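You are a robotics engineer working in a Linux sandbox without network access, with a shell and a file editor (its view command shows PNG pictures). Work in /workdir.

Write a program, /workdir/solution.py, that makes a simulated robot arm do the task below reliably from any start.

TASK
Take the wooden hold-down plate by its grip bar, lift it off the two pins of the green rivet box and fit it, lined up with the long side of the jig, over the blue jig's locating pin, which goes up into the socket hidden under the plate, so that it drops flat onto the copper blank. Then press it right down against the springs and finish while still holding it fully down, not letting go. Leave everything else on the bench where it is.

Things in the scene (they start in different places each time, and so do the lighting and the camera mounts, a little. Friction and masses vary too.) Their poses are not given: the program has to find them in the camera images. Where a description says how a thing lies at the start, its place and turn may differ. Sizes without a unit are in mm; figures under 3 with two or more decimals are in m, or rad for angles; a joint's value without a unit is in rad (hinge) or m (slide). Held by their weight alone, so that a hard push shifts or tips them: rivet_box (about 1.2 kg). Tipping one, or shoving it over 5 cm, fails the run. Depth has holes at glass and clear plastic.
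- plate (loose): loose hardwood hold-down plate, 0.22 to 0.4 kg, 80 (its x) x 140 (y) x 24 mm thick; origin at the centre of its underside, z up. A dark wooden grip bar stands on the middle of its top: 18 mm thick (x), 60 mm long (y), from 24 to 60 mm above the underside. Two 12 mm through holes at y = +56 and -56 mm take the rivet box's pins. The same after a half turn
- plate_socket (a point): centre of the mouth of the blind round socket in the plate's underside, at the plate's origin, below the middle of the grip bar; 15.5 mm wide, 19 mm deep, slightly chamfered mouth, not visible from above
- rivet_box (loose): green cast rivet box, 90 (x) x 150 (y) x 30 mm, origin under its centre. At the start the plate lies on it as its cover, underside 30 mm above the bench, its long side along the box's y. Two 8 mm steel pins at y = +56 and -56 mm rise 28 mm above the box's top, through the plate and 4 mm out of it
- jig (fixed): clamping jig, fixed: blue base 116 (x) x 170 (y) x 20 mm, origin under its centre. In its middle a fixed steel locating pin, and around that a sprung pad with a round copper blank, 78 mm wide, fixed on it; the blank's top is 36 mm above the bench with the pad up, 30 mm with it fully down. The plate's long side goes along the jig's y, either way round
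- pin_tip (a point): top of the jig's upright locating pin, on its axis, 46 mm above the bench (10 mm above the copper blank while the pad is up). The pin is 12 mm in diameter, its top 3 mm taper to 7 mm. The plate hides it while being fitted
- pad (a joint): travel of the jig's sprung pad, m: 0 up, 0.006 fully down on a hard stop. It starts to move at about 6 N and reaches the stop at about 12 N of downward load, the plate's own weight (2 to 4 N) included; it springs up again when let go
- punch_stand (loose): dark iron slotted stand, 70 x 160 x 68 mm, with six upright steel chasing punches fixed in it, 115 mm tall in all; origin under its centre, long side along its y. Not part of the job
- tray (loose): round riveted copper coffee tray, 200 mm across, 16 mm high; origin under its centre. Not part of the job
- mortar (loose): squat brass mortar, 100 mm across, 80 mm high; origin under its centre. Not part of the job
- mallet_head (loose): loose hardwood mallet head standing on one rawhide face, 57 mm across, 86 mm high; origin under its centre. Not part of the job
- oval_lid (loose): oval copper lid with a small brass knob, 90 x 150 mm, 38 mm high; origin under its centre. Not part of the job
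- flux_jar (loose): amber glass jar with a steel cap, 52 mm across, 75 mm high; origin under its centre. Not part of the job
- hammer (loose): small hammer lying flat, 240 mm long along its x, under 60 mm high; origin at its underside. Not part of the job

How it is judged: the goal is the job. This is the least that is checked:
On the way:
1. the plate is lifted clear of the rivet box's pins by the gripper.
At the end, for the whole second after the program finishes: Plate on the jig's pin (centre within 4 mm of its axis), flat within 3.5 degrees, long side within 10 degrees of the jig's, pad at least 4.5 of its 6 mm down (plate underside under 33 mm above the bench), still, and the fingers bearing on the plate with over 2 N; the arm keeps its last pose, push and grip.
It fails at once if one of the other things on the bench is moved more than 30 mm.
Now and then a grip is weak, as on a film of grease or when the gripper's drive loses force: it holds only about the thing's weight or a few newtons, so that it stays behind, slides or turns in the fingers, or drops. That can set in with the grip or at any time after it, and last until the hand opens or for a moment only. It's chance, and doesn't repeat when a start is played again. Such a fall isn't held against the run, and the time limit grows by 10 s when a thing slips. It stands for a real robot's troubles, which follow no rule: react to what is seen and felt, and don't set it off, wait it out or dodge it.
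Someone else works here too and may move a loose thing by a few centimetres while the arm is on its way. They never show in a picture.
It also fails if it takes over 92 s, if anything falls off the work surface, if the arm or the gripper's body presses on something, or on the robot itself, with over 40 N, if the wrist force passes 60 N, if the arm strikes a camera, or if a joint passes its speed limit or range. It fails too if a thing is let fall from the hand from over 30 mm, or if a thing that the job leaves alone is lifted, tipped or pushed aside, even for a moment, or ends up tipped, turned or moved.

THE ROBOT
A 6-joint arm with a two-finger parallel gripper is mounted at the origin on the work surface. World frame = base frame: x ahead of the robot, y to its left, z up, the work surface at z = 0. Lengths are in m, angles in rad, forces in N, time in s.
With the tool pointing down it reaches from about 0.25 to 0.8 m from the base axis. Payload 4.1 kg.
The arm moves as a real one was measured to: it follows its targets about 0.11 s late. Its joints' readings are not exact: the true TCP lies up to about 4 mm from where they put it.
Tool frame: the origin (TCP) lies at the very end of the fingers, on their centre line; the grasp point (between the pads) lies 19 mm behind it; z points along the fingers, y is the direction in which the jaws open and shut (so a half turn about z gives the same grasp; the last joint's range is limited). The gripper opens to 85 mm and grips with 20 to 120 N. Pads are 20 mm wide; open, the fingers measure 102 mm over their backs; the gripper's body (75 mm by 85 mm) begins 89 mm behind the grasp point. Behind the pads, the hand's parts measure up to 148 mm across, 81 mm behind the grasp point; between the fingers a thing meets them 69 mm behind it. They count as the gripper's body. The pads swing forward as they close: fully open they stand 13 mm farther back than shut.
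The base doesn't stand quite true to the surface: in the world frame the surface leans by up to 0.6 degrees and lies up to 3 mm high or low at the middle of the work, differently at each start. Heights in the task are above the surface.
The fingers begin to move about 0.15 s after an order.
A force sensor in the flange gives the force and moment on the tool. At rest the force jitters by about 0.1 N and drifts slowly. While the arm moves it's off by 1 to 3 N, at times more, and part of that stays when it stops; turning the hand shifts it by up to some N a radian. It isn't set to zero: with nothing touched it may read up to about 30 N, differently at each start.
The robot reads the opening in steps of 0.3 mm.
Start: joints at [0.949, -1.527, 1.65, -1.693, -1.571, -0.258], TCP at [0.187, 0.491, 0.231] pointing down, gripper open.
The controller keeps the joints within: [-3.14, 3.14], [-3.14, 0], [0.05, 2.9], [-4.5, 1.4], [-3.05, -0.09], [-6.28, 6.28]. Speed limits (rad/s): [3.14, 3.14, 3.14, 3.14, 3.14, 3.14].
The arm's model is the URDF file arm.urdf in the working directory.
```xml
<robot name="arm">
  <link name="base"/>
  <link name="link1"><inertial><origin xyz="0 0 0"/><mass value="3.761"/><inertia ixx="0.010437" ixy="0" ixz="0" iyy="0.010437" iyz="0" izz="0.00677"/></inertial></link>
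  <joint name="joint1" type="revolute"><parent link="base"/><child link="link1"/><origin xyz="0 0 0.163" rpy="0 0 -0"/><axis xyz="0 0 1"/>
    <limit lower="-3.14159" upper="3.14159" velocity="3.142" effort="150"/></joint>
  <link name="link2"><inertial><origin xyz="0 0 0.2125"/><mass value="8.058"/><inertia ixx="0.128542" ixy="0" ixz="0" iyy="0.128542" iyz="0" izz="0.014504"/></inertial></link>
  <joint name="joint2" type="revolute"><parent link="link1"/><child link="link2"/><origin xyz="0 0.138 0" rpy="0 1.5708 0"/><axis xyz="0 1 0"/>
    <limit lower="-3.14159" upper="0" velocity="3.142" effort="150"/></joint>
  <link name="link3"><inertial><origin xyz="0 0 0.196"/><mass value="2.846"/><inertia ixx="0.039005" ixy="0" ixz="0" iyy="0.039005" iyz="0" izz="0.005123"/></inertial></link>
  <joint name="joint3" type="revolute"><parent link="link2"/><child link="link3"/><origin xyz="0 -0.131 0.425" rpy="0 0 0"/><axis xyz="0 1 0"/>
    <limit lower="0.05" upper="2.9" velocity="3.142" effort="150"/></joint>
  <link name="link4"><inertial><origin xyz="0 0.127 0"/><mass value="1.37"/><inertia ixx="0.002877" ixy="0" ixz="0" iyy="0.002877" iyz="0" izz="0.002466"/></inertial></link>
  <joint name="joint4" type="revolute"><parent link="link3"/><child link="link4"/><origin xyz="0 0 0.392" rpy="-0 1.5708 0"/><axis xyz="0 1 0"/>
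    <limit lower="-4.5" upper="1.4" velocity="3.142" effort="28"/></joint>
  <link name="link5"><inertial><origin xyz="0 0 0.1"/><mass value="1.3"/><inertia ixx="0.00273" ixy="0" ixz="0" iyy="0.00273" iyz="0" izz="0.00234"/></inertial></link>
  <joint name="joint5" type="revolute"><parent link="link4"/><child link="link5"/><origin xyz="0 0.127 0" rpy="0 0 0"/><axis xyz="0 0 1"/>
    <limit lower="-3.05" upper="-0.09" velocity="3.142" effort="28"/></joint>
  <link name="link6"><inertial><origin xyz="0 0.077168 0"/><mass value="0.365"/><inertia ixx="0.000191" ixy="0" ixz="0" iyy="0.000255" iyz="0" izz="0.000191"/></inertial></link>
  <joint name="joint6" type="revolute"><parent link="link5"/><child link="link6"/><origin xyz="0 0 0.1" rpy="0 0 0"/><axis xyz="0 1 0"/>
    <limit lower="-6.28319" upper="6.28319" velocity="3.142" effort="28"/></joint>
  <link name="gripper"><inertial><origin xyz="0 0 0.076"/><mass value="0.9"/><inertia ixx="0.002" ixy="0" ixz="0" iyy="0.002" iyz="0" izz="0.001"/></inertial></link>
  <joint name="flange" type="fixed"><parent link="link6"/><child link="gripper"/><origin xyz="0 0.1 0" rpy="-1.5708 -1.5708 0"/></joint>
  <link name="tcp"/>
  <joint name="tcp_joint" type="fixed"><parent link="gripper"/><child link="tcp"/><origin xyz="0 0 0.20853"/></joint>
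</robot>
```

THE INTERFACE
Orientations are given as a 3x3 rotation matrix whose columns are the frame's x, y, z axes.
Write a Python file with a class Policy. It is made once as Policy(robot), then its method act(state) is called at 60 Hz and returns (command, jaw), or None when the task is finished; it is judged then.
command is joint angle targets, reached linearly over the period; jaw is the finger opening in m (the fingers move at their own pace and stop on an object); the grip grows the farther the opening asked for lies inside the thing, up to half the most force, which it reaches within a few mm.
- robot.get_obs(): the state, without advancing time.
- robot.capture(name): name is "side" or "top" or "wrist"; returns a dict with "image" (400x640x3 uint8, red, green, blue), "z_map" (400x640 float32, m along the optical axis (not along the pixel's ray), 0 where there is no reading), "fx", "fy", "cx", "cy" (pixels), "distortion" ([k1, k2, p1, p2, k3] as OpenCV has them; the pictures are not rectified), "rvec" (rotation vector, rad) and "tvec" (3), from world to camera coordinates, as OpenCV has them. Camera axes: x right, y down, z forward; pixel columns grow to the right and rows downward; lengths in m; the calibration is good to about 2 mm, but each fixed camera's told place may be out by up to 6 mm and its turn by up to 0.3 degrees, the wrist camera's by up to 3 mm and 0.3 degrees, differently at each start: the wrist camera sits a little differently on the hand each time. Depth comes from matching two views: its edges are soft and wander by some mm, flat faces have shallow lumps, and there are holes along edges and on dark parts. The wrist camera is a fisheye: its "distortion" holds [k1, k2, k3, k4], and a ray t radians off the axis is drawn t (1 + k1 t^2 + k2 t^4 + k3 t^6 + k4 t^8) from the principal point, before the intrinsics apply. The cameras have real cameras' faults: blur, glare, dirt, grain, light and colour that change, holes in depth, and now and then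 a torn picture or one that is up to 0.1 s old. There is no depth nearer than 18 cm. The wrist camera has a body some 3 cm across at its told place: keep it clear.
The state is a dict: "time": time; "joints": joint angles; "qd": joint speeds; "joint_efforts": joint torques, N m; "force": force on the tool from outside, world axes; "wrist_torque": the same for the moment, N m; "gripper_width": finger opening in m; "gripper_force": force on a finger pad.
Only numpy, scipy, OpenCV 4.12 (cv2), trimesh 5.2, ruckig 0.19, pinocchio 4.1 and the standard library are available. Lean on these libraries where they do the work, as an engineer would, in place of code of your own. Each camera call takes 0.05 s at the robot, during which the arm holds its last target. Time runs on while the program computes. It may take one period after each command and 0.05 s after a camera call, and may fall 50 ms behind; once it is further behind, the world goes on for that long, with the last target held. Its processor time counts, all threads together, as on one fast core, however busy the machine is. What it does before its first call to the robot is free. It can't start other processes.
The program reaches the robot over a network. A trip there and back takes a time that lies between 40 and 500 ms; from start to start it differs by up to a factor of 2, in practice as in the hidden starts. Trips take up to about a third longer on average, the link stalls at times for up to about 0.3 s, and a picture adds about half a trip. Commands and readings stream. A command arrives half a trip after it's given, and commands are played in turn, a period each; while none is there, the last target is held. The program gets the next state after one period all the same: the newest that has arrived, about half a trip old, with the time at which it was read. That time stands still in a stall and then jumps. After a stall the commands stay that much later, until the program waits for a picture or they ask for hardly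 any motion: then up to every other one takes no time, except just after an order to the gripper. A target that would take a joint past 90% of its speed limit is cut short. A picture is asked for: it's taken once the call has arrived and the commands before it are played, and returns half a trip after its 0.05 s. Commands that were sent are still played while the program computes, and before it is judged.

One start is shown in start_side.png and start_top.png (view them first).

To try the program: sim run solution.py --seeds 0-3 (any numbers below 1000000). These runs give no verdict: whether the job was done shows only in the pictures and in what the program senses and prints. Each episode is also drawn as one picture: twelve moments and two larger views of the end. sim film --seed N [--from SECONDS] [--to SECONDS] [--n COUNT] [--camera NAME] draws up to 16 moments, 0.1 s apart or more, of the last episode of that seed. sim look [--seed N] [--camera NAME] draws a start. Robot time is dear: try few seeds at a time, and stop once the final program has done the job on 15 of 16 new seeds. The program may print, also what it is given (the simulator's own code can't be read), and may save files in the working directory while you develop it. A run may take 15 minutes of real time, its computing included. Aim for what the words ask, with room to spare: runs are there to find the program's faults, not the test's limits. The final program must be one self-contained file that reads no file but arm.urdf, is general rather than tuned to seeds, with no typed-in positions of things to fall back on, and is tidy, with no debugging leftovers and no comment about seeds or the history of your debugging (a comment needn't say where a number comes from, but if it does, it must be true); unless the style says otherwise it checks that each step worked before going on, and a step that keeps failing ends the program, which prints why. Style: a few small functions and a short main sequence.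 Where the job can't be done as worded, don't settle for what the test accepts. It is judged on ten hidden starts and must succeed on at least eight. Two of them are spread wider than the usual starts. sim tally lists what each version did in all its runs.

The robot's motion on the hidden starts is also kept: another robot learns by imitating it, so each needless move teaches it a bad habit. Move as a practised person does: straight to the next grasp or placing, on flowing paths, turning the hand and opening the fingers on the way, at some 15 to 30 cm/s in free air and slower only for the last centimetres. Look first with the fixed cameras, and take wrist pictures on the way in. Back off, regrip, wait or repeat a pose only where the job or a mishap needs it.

View /workdir/start_side.png

View /workdir/start_top.png

```bash
cd /workdir; ls -la; sim --help; sim run --help; sim look --help; nproc; python3 -V
```

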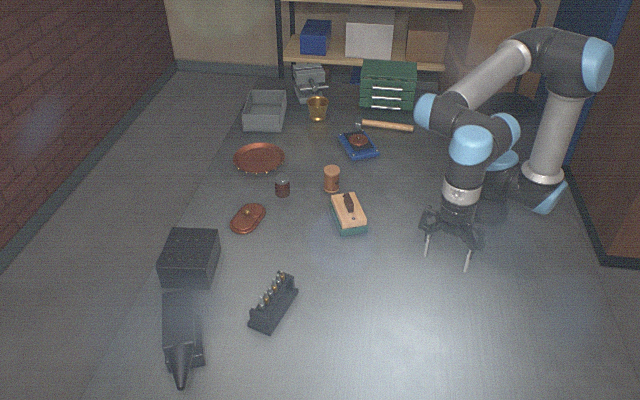

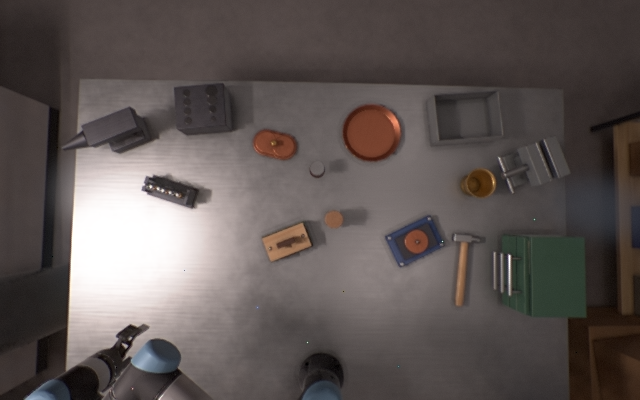

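```text
total 780
drwxr-xr-x  3 agent agent   4096 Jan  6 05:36 .
drwxr-xr-x 23 root  root    4096 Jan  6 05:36 ..
-rw-r--r--  1 agent agent   2854 Jan  1  1970 arm.urdf
drwxr-xr-x  2 agent agent   4096 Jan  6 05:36 pics
-rw-r--r--  1 agent agent 500564 Jan  1  1970 start_side.png
-rw-r--r--  1 agent agent 277256 Jan  1  1970 start_top.png
usage: sim [-h] {run,look,film,tally} ...

positional arguments:
  {run,look,film,tally}

options:
  -h, --help            show this help message and exit
usage: sim run [-h] [--seeds SEEDS] [--film] program

positional arguments:
  program

options:
  -h, --help     show this help message and exit
  --seeds SEEDS
  --film
usage: sim look [-h] [--seed SEED] [--camera CAMERA]

options:
  -h, --help       show this help message and exit
  --seed SEED
  --camera CAMERA
4
Python 3.13.15
```

```bash
cd /workdir; mkdir -p dev data; cat > dev/grab.py <<'E'
import numpy as np, pickle, time, os
class Policy:
    def __init__(s, robot):
        s.r=robot; s.n=0; s.log=[]
    def act(s, st):
        s.n+=1
        if s.n==1:
            d={'st':st}
            for c in ('top','side','wrist'):
                d[c]=s.r.capture(c); print(c, s.r.get_obs()['time'], {k:v for k,v in d[c].items() if k not in('image','z_map')})
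            print(st)
            i=len(os.listdir('/workdir/data'))
            pickle.dump(d,open('/workdir/data/g%d_%d.pkl'%(i,os.getpid()),'wb'))
            s.q=np.array(st['joints'])
        if s.n>20: return None
        print(round(st['time'],3),end=' ')
        return s.q,0.085
E
sim run dev/grab.py --seeds 0-3; ls data pics; sim tally
```

```text
seed 0: ran (2.99 s)
  peaks (forces smoothed over 0.04 s; joint_speed as a share of its limit): {'wrist_N': 0.02, 'joint_speed': 0.0}
  printed:
    top 0.2917 {'fx': 360.09444444444443, 'fy': 359.6388888888889, 'cx': 323.3777777777778, 'cy': 199.73888888888888, 'distortion': array([-0.0562 ,  0.06441,  0.0006 ,  0.00081, -0.02084]), 'rvec': array([ 2.18027479, -2.19660256,  0.06429691]), 'tvec': array([0.00809689, 0.58884092, 1.16541017])}
    side 0.7083 {'fx': 489.59, 'fy': 489.59, 'cx': 316.41, 'cy': 177.19, 'distortion': array([0., 0., 0., 0., 0.]), 'rvec': array([ 0.27589241, -2.75282644,  1.33446918]), 'tvec': array([0.57496586, 0.11754578, 1.60879028])}
    wrist 1.1167 {'fx': 419.3, 'fy': 419.0, 'cx': 319.5, 'cy': 199.5, 'distortion': array([-0.012,  0.   ,  0.   ,  0.   ]), 'rvec': array([-2.81766687,  0.51916479,  0.07264658]), 'tvec': array([-0.02148531,  0.46863991,  0.57175704])}
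    {'time': 0.0, 'joints': array([ 0.9489  , -1.527096,  1.649604, -1.6932  , -1.5708  , -0.258108]), 'qd': array([ 6.19983694e-04, -4.33450888e-04, -1.43404865e-03, -1.78265319e-04,
           -1.56358204e-03, -4.17105592e-05]), 'joint_efforts': array([-1.62034756e-02, -2.53699307e+01, -2.29455968e+01, -2.51724490e+00,
            2.08835383e-03,  1.81864817e-03]), 'force': array([  9.37114119,  18.22995128, -30.54911319]), 'wrist_torque': array([ 0.43618652, -0.5569698 , -0.1976862 ]), 'gripper_force': 0.0, 'gripper_width': 0.08524999999999999}
    0.0 1.133 1.15 1.167 1.183 1.2 1.217 1.233 1.25 1.267 1.283 1.3 1.317 1.333 1.35 1.367 1.383 1.4 1.417 1.433 
seed 1: ran (3.57 s)
  peaks (forces smoothed over 0.04 s; joint_speed as a share of its limit): {'wrist_N': 0.02, 'joint_speed': 0.0}
  printed:
    top 0.4 {'fx': 360.09444444444443, 'fy': 359.6388888888889, 'cx': 323.3777777777778, 'cy': 199.73888888888888, 'distortion': array([-0.0562 ,  0.06441,  0.0006 ,  0.00081, -0.02084]), 'rvec': array([ 2.16637788, -2.21062072,  0.0689698 ]), 'tvec': array([0.03015827, 0.58420613, 1.18367465])}
    side 0.9917 {'fx': 489.59, 'fy': 489.59, 'cx': 316.41, 'cy': 177.19, 'distortion': array([0., 0., 0., 0., 0.]), 'rvec': array([ 0.21901984, -2.7499986 ,  1.3301978 ]), 'tvec': array([0.57787152, 0.08945686, 1.63184067])}
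    wrist 1.575 {'fx': 419.3, 'fy': 419.0, 'cx': 319.5, 'cy': 199.5, 'distortion': array([-0.012,  0.   ,  0.   ,  0.   ]), 'rvec': array([-2.81766669,  0.51916444,  0.07264674]), 'tvec': array([-0.02148595,  0.46863965,  0.57175718])}
    {'time': 0.0, 'joints': array([ 0.9489  , -1.527096,  1.649604, -1.6932  , -1.5708  , -0.258096]), 'qd': array([-2.08768787e-04,  3.67723038e-04, -1.62127041e-03,  9.20324314e-05,
            1.60783888e-03,  1.10446815e-03]), 'joint_efforts': array([-2.49391567e-01, -2.49798035e+01, -2.29843351e+01, -2.53274605e+00,
            2.02358584e-03,  4.27320957e-03]), 'force': array([  2.77514026, -17.22327295,  -7.8732964 ]), 'wrist_torque': array([-0.18264816,  0.07259444, -0.21084802]), 'gripper_force': 0.0, 'gripper_width': 0.08524999999999999}
    0.0 1.583 1.6 1.625 1.642 1.658 1.675 1.692 1.708 1.725 1.742 1.758 1.775 1.792 1.808 1.825 1.842 1.858 1.875 1.883 
seed 2: ran (3.08 s)
  peaks (forces smoothed over 0.04 s; joint_speed as a share of its limit): {'wrist_N': 0.02, 'joint_speed': 0.0}
  printed:
    top 0.3083 {'fx': 360.09444444444443, 'fy': 359.6388888888889, 'cx': 323.3777777777778, 'cy': 199.73888888888888, 'distortion': array([-0.0562 ,  0.06441,  0.0006 ,  0.00081, -0.02084]), 'rvec': array([ 2.21153919, -2.17813781,  0.09602016]), 'tvec': array([-0.00434255,  0.59076323,  1.1849204 ])}
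    side 0.7417 {'fx': 489.59, 'fy': 489.59, 'cx': 316.41, 'cy': 177.19, 'distortion': array([0., 0., 0., 0., 0.]), 'rvec': array([ 0.26907496, -2.74590079,  1.3154709 ]), 'tvec': array([0.59322975, 0.11492859, 1.63740991])}
    wrist 1.1833 {'fx': 419.3, 'fy': 419.0, 'cx': 319.5, 'cy': 199.5, 'distortion': array([-0.012,  0.   ,  0.   ,  0.   ]), 'rvec': array([-2.81766685,  0.51916433,  0.07264688]), 'tvec': array([-0.02148645,  0.46863985,  0.57175723])}
    {'time': 0.0, 'joints': array([ 0.9489  , -1.527096,  1.649604, -1.6932  , -1.5708  , -0.258096]), 'qd': array([-9.12616292e-05, -4.40827146e-04,  1.15694578e-03,  8.45697140e-04,
            1.18855084e-03, -1.07766055e-03]), 'joint_efforts': array([ 4.13291840e-02, -2.54712897e+01, -2.29361432e+01, -2.51343167e+00,
            3.74935257e-03, -3.26039793e-03]), 'force': array([ -0.69870148,  -6.69129311, -26.17494164]), 'wrist_torque': array([ 0.2385065 ,  0.3525584 , -0.09527663]), 'gripper_force': 0.0, 'gripper_width': 0.08524999999999999}
    0.0 1.2 1.217 1.233 1.25 1.267 1.283 1.3 1.317 1.333 1.35 1.367 1.383 1.4 1.417 1.433 1.45 1.467 1.475 1.5 
seed 3: ran (2.92 s)
  peaks (forces smoothed over 0.04 s; joint_speed as a share of its limit): {'wrist_N': 0.02, 'joint_speed': 0.0}
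  printed:
    top 0.275 {'fx': 360.09444444444443, 'fy': 359.6388888888889, 'cx': 323.3777777777778, 'cy': 199.73888888888888, 'distortion': array([-0.0562 ,  0.06441,  0.0006 ,  0.00081, -0.02084]), 'rvec': array([ 2.21672062, -2.16577831,  0.03829574]), 'tvec': array([0.01660389, 0.56786603, 1.19557543])}
    side 0.6667 {'fx': 489.59, 'fy': 489.59, 'cx': 316.41, 'cy': 177.19, 'distortion': array([0., 0., 0., 0., 0.]), 'rvec': array([ 0.25265399, -2.72344531,  1.36385278]), 'tvec': array([0.56079737, 0.12394374, 1.62138808])}
    wrist 1.0583 {'fx': 419.3, 'fy': 419.0, 'cx': 319.5, 'cy': 199.5, 'distortion': array([-0.012,  0.   ,  0.   ,  0.   ]), 'rvec': array([-2.81766686,  0.51916467,  0.07264672]), 'tvec': array([-0.02148564,  0.46863971,  0.57175706])}
    {'time': 0.0, 'joints': array([ 0.9489  , -1.527096,  1.649604, -1.6932  , -1.5708  , -0.258096]), 'qd': array([-3.83600435e-04,  9.71489707e-04,  6.66206966e-04,  4.28950593e-05,
            6.69599083e-04, -1.05732437e-03]), 'joint_efforts': array([ 2.87103350e-01, -2.55382806e+01, -2.29313020e+01, -2.50597841e+00,
            2.11684633e-02, -6.58842713e-04]), 'force': array([ 8.55724873, -0.12046953,  0.63104138]), 'wrist_torque': array([-0.00371257, -0.11105179, -0.0548774 ]), 'gripper_force': 0.0, 'gripper_width': 0.08524999999999999}
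    0.0 1.075 1.083 1.108 1.125 1.133 1.158 1.175 1.183 1.208 1.225 1.242 1.25 1.275 1.292 1.308 1.325 1.342 1.358 1.375 
seed 0 drawn, picture: /workdir/pics/film_4_0.png
seed 1 drawn, picture: /workdir/pics/film_4_1.png
seed 2 drawn, picture: /workdir/pics/film_4_2.png
seed 3 drawn, picture: /workdir/pics/film_4_3.png
4 run
data:
g0_917.pkl
g1_913.pkl
g2_916.pkl
g3_914.pkl

pics:
film_4_0.png
film_4_1.png
film_4_2.png
film_4_3.png
version 1, dev/grab.py: 4 runs, on seeds 0-3; peak wrist force 0 N, highest fall 0 mm, largest shift of a thing to be left alone 0 mm
The program as it stands hasn't run.
```

```bash
cd /workdir; cat > dev/v.py <<'E'
import numpy as np, pickle, glob, cv2, pinocchio as pin
m=pin.buildModelFromUrdf('arm.urdf'); D=m.createData()
rows=[]
for f in sorted(glob.glob('data/g*.pkl')):
    d=pickle.load(open(f,'rb'))
    r=[]
    for c in ('top','side','wrist'):
        r.append(d[c]['image'][...,::-1])
    rows.append(np.hstack(r))
    pin.framesForwardKinematics(m,D,d['st']['joints']); T=D.oMf[m.getFrameId('tcp')].homogeneous
    for c in ('top','side','wrist'):
        C=np.eye(4); C[:3,:3]=cv2.Rodrigues(d[c]['rvec'])[0]; C[:3,3]=d[c]['tvec']; C=np.linalg.inv(C)
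        print(c,C[:3,3])
    print(np.round(np.linalg.inv(T)@C,4)); print(T.round(3))
cv2.imwrite('pics/a.png',np.vstack(rows))
d=pickle.load(open(sorted(glob.glob('data/g*.pkl'))[0],'rb'))
def hm(c):
    v,u=np.mgrid[:400,:640]; K=np.array([[c['fx'],0,c['cx']],[0,c['fy'],c['cy']],[0,0,1]])
    p=np.stack([u,v],-1).reshape(-1,1,2).astype(float)
    n=(cv2.fisheye.undistortPoints if len(c['distortion'])==4 else cv2.undistortPoints)(p,K,c['distortion']).reshape(400,640,2)
    P=np.dstack([n,np.ones((400,640))])*c['z_map'][...,None]
    W=(P-c['tvec'])@cv2.Rodrigues(c['rvec'])[0]
    im=cv2.applyColorMap(np.clip((W[...,2]+.02)/.1*255,0,255).astype('uint8'),cv2.COLORMAP_TURBO); im[c['z_map']==0]=0
    return im
cv2.imwrite('pics/b.png',np.hstack([hm(d[c]) for c in ('top','side','wrist')]))
E
python3 dev/v.py
```

View /workdir/pics/a.png

View /workdir/pics/b.png

```text
top [0.51027459 0.01414105 1.22129767]
side [0.32216518 1.30649873 1.07145962]
wrist [0.23675346 0.56092493 0.41988327]
[[-6.000e-04 -9.610e-01 -2.764e-01  8.350e-02]
 [ 1.000e+00 -7.000e-04  2.000e-04  2.170e-02]
 [-4.000e-04 -2.764e-01  9.610e-01 -1.887e-01]
 [ 0.000e+00  0.000e+00  0.000e+00  1.000e+00]]
[[ 0.356  0.935 -0.     0.187]
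 [ 0.935 -0.356 -0.     0.491]
 [-0.    -0.    -1.     0.231]
 [ 0.     0.     0.     1.   ]]
top [5.15664460e-01 2.53956165e-04 1.19961250e+00]
side [0.35344849 1.27972977 1.08165373]
wrist [0.23675321 0.5609252  0.41988323]
[[-6.000e-04 -9.610e-01 -2.764e-01  8.350e-02]
 [ 1.000e+00 -7.000e-04  2.000e-04  2.170e-02]
 [-4.000e-04 -2.764e-01  9.610e-01 -1.887e-01]
 [ 0.000e+00  0.000e+00  0.000e+00  1.000e+00]]
[[ 0.356  0.935 -0.     0.187]
 [ 0.935 -0.356 -0.     0.491]
 [-0.    -0.    -1.     0.231]
 [ 0.     0.     0.     1.   ]]
top [0.50722921 0.02597357 1.22274294]
side [0.34714897 1.29627616 1.11597359]
wrist [0.23675423 0.56092488 0.41988335]
[[-6.000e-04 -9.610e-01 -2.764e-01  8.350e-02]
 [ 1.000e+00 -7.000e-04  2.000e-04  2.170e-02]
 [-4.000e-04 -2.764e-01  9.610e-01 -1.887e-01]
 [ 0.000e+00  0.000e+00  0.000e+00  1.000e+00]]
[[ 0.356  0.935 -0.     0.187]
 [ 0.935 -0.356 -0.     0.491]
 [-0.    -0.    -1.     0.231]
 [ 0.     0.     0.     1.   ]]
top [0.50804339 0.01817167 1.21854573]
side [0.36183014 1.30065506 1.08729819]
wrist [0.2367537  0.56092491 0.41988329]
[[-6.000e-04 -9.610e-01 -2.764e-01  8.350e-02]
 [ 1.000e+00 -7.000e-04  2.000e-04  2.170e-02]
 [-4.000e-04 -2.764e-01  9.610e-01 -1.887e-01]
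 [ 0.000e+00  0.000e+00  0.000e+00  1.000e+00]]
[[ 0.356  0.935 -0.     0.187]
 [ 0.935 -0.356 -0.     0.491]
 [-0.    -0.    -1.     0.231]
 [ 0.     0.     0.     1.   ]]
```

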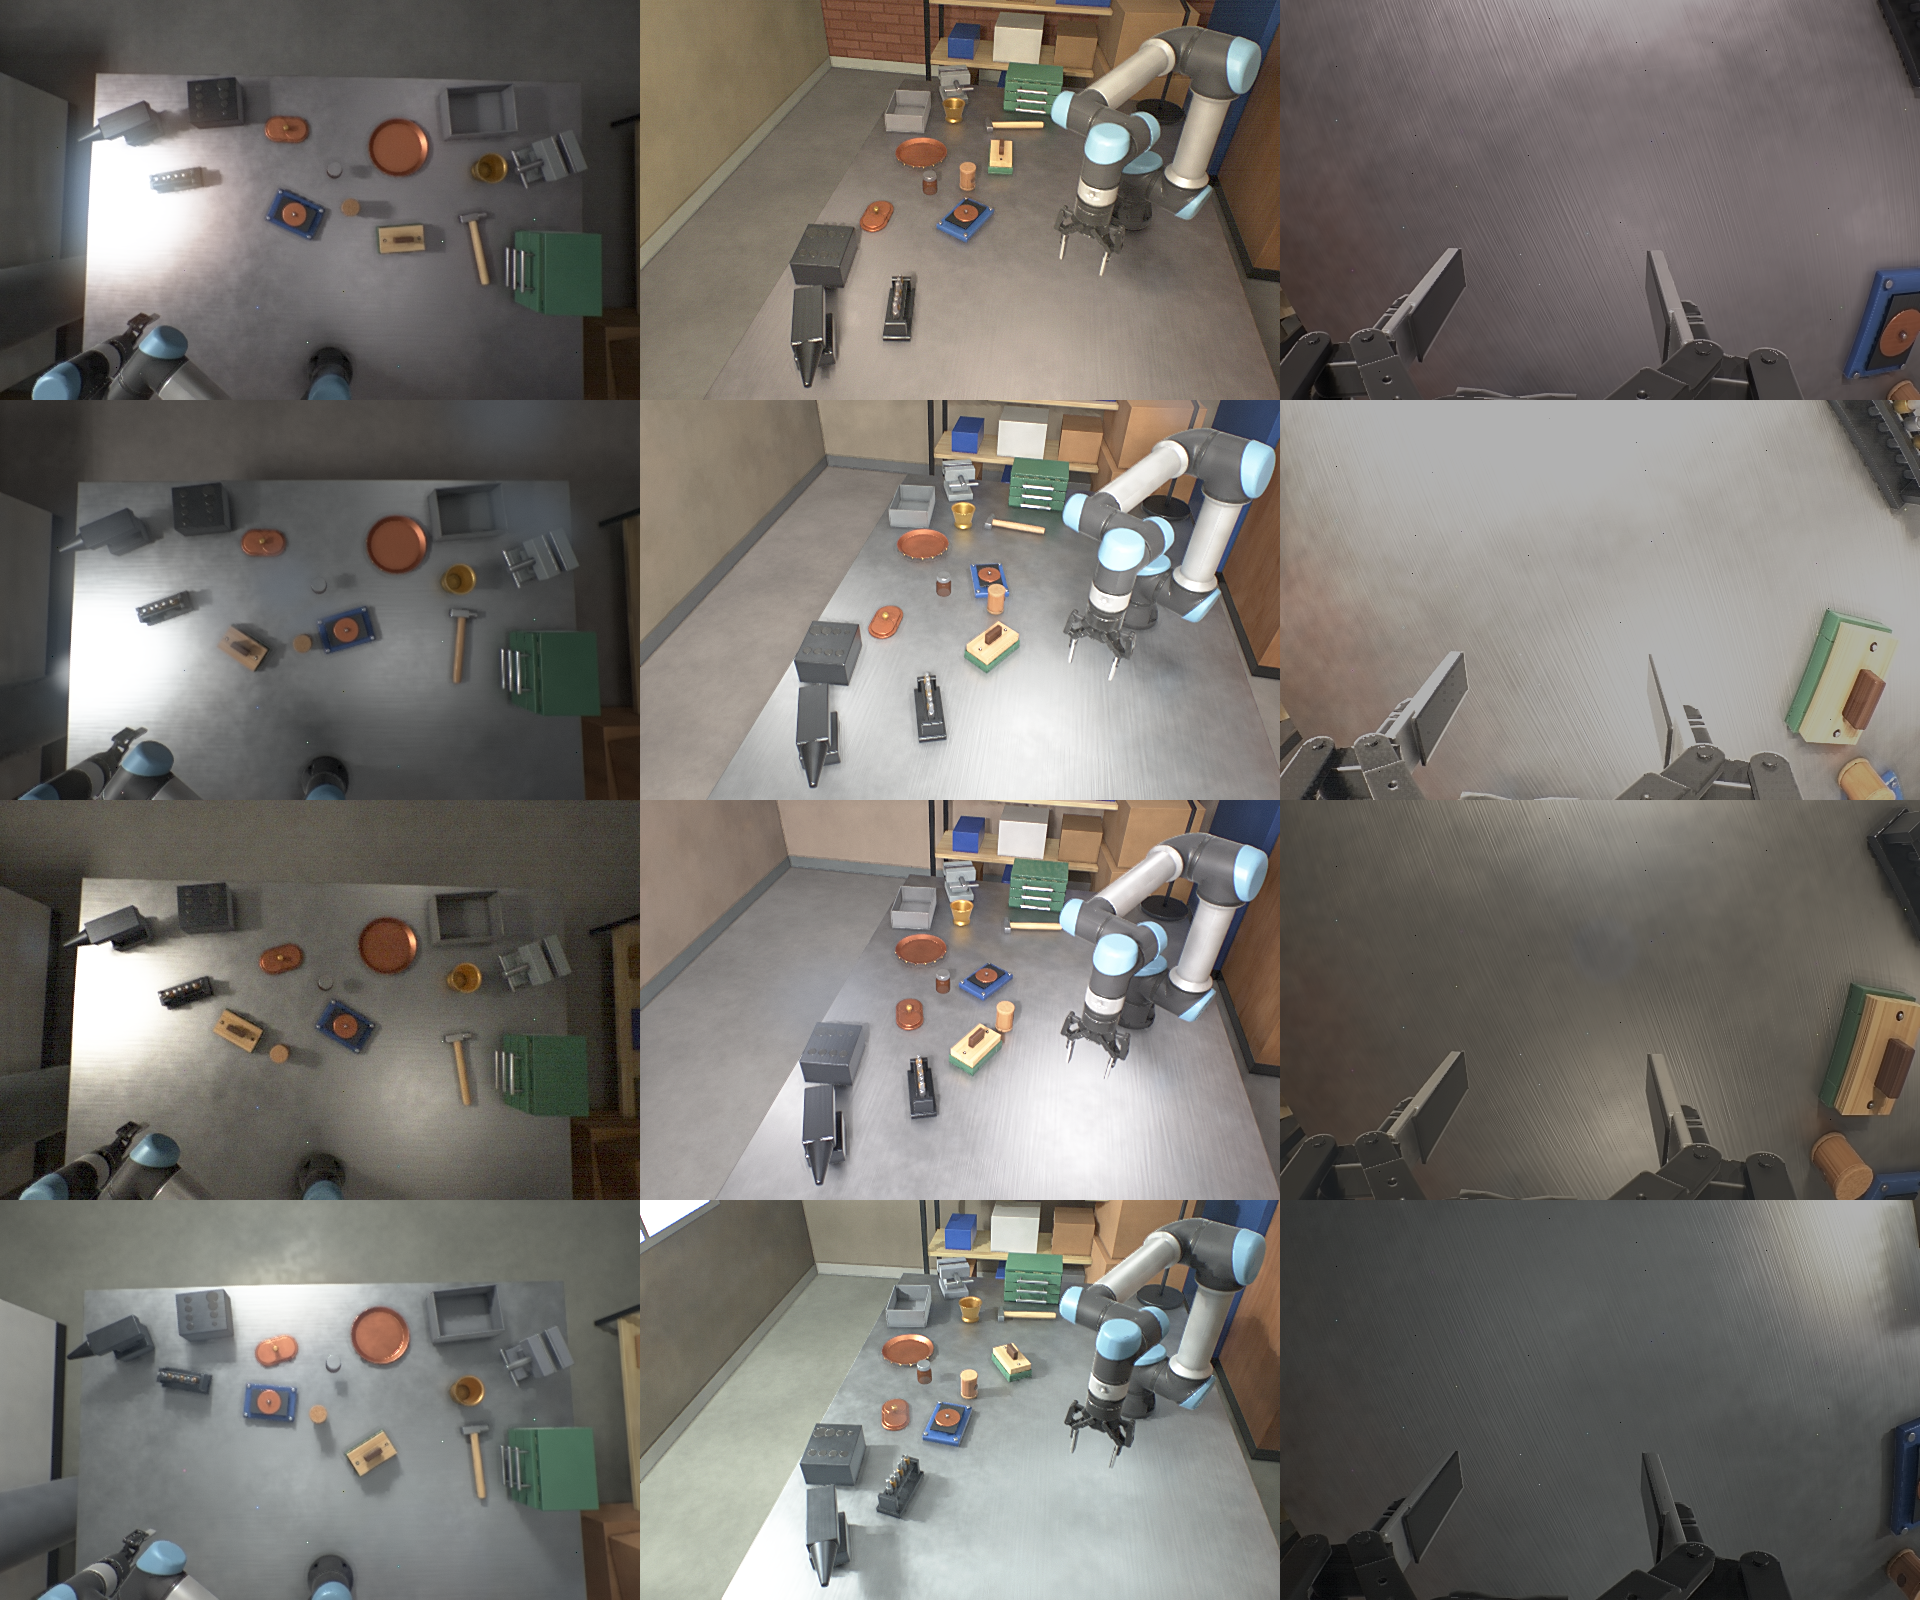

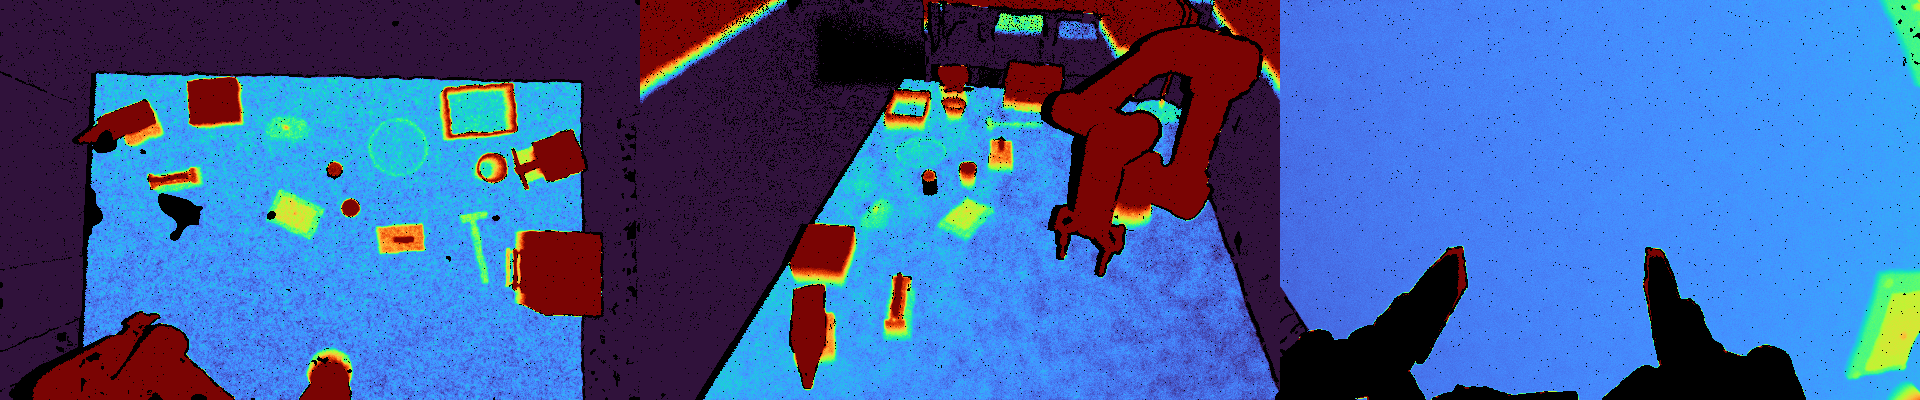

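```bash
cd /workdir; cat > dev/v2.py <<'E'
import numpy as np, pickle, glob, cv2
def pts(c):
    v,u=np.mgrid[:400,:640]; K=np.array([[c['fx'],0,c['cx']],[0,c['fy'],c['cy']],[0,0,1]])
    p=np.stack([u,v],-1).reshape(-1,1,2).astype(float)
    n=(cv2.fisheye.undistortPoints if len(c['distortion'])==4 else cv2.undistortPoints)(p,K,c['distortion']).reshape(400,640,2)
    P=np.dstack([n,np.ones((400,640))])*c['z_map'][...,None]
    return (P-c['tvec'])@cv2.Rodrigues(c['rvec'])[0]
rows=[]
for f in sorted(glob.glob('data/g*.pkl')):
    d=pickle.load(open(f,'rb'))
    for n in ('top','side','wrist'):
        c=d[n]; W=pts(c); ok=(c['z_map']>0)&(abs(W[...,2])<.03)&(W[...,0]>.2)&(W[...,0]<.8)&(abs(W[...,1])<.6); P=W[ok]
        k=np.ones(len(P),bool)
        for t in (.01,.006,.005):
            A=np.c_[P[:,:2]-[.5,0],np.ones(len(P))]; co=np.linalg.lstsq(A[k],P[k,2])[0]; k=abs(A@co-P[:,2])<t
        print(n,co.round(4),(A@co-P[:,2])[k].std().round(4))
        if n=='top': H=W[...,2]-((W[...,0]-.5)*co[0]+W[...,1]*co[1]+co[2])
    c=d['top']; im=cv2.applyColorMap(np.clip((H+.01)/.11*255,0,255).astype('uint8'),cv2.COLORMAP_TURBO); im[c['z_map']==0]=0
    rows.append(cv2.resize(np.hstack([c['image'][170:290,200:450,::-1],im[170:290,200:450]]),None,fx=3.5,fy=3.5,interpolation=cv2.INTER_NEAREST))
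cv2.imwrite('pics/a.png',np.vstack(rows))
E
python3 dev/v2.py
```

View /workdir/pics/a.png

```text
top [ 0.0106 -0.0009  0.0013] 0.0025
side [ 0.0123 -0.0033  0.0008] 0.0025
wrist [ 0.0107 -0.0027  0.0018] 0.0009
top [0.0003 0.0069 0.0044] 0.0025
side [-0.0029  0.0078 -0.0066] 0.0025
wrist [-0.001   0.0009  0.0061] 0.0009
top [0.006  0.0073 0.0002] 0.0025
side [ 0.0067  0.0083 -0.0085] 0.0025
wrist [0.0076 0.0008 0.0046] 0.0009
top [-0.009   0.0046 -0.0021] 0.0025
side [-0.0085 -0.0021 -0.002 ] 0.0025
wrist [-0.0065 -0.0065  0.006 ] 0.0009
```

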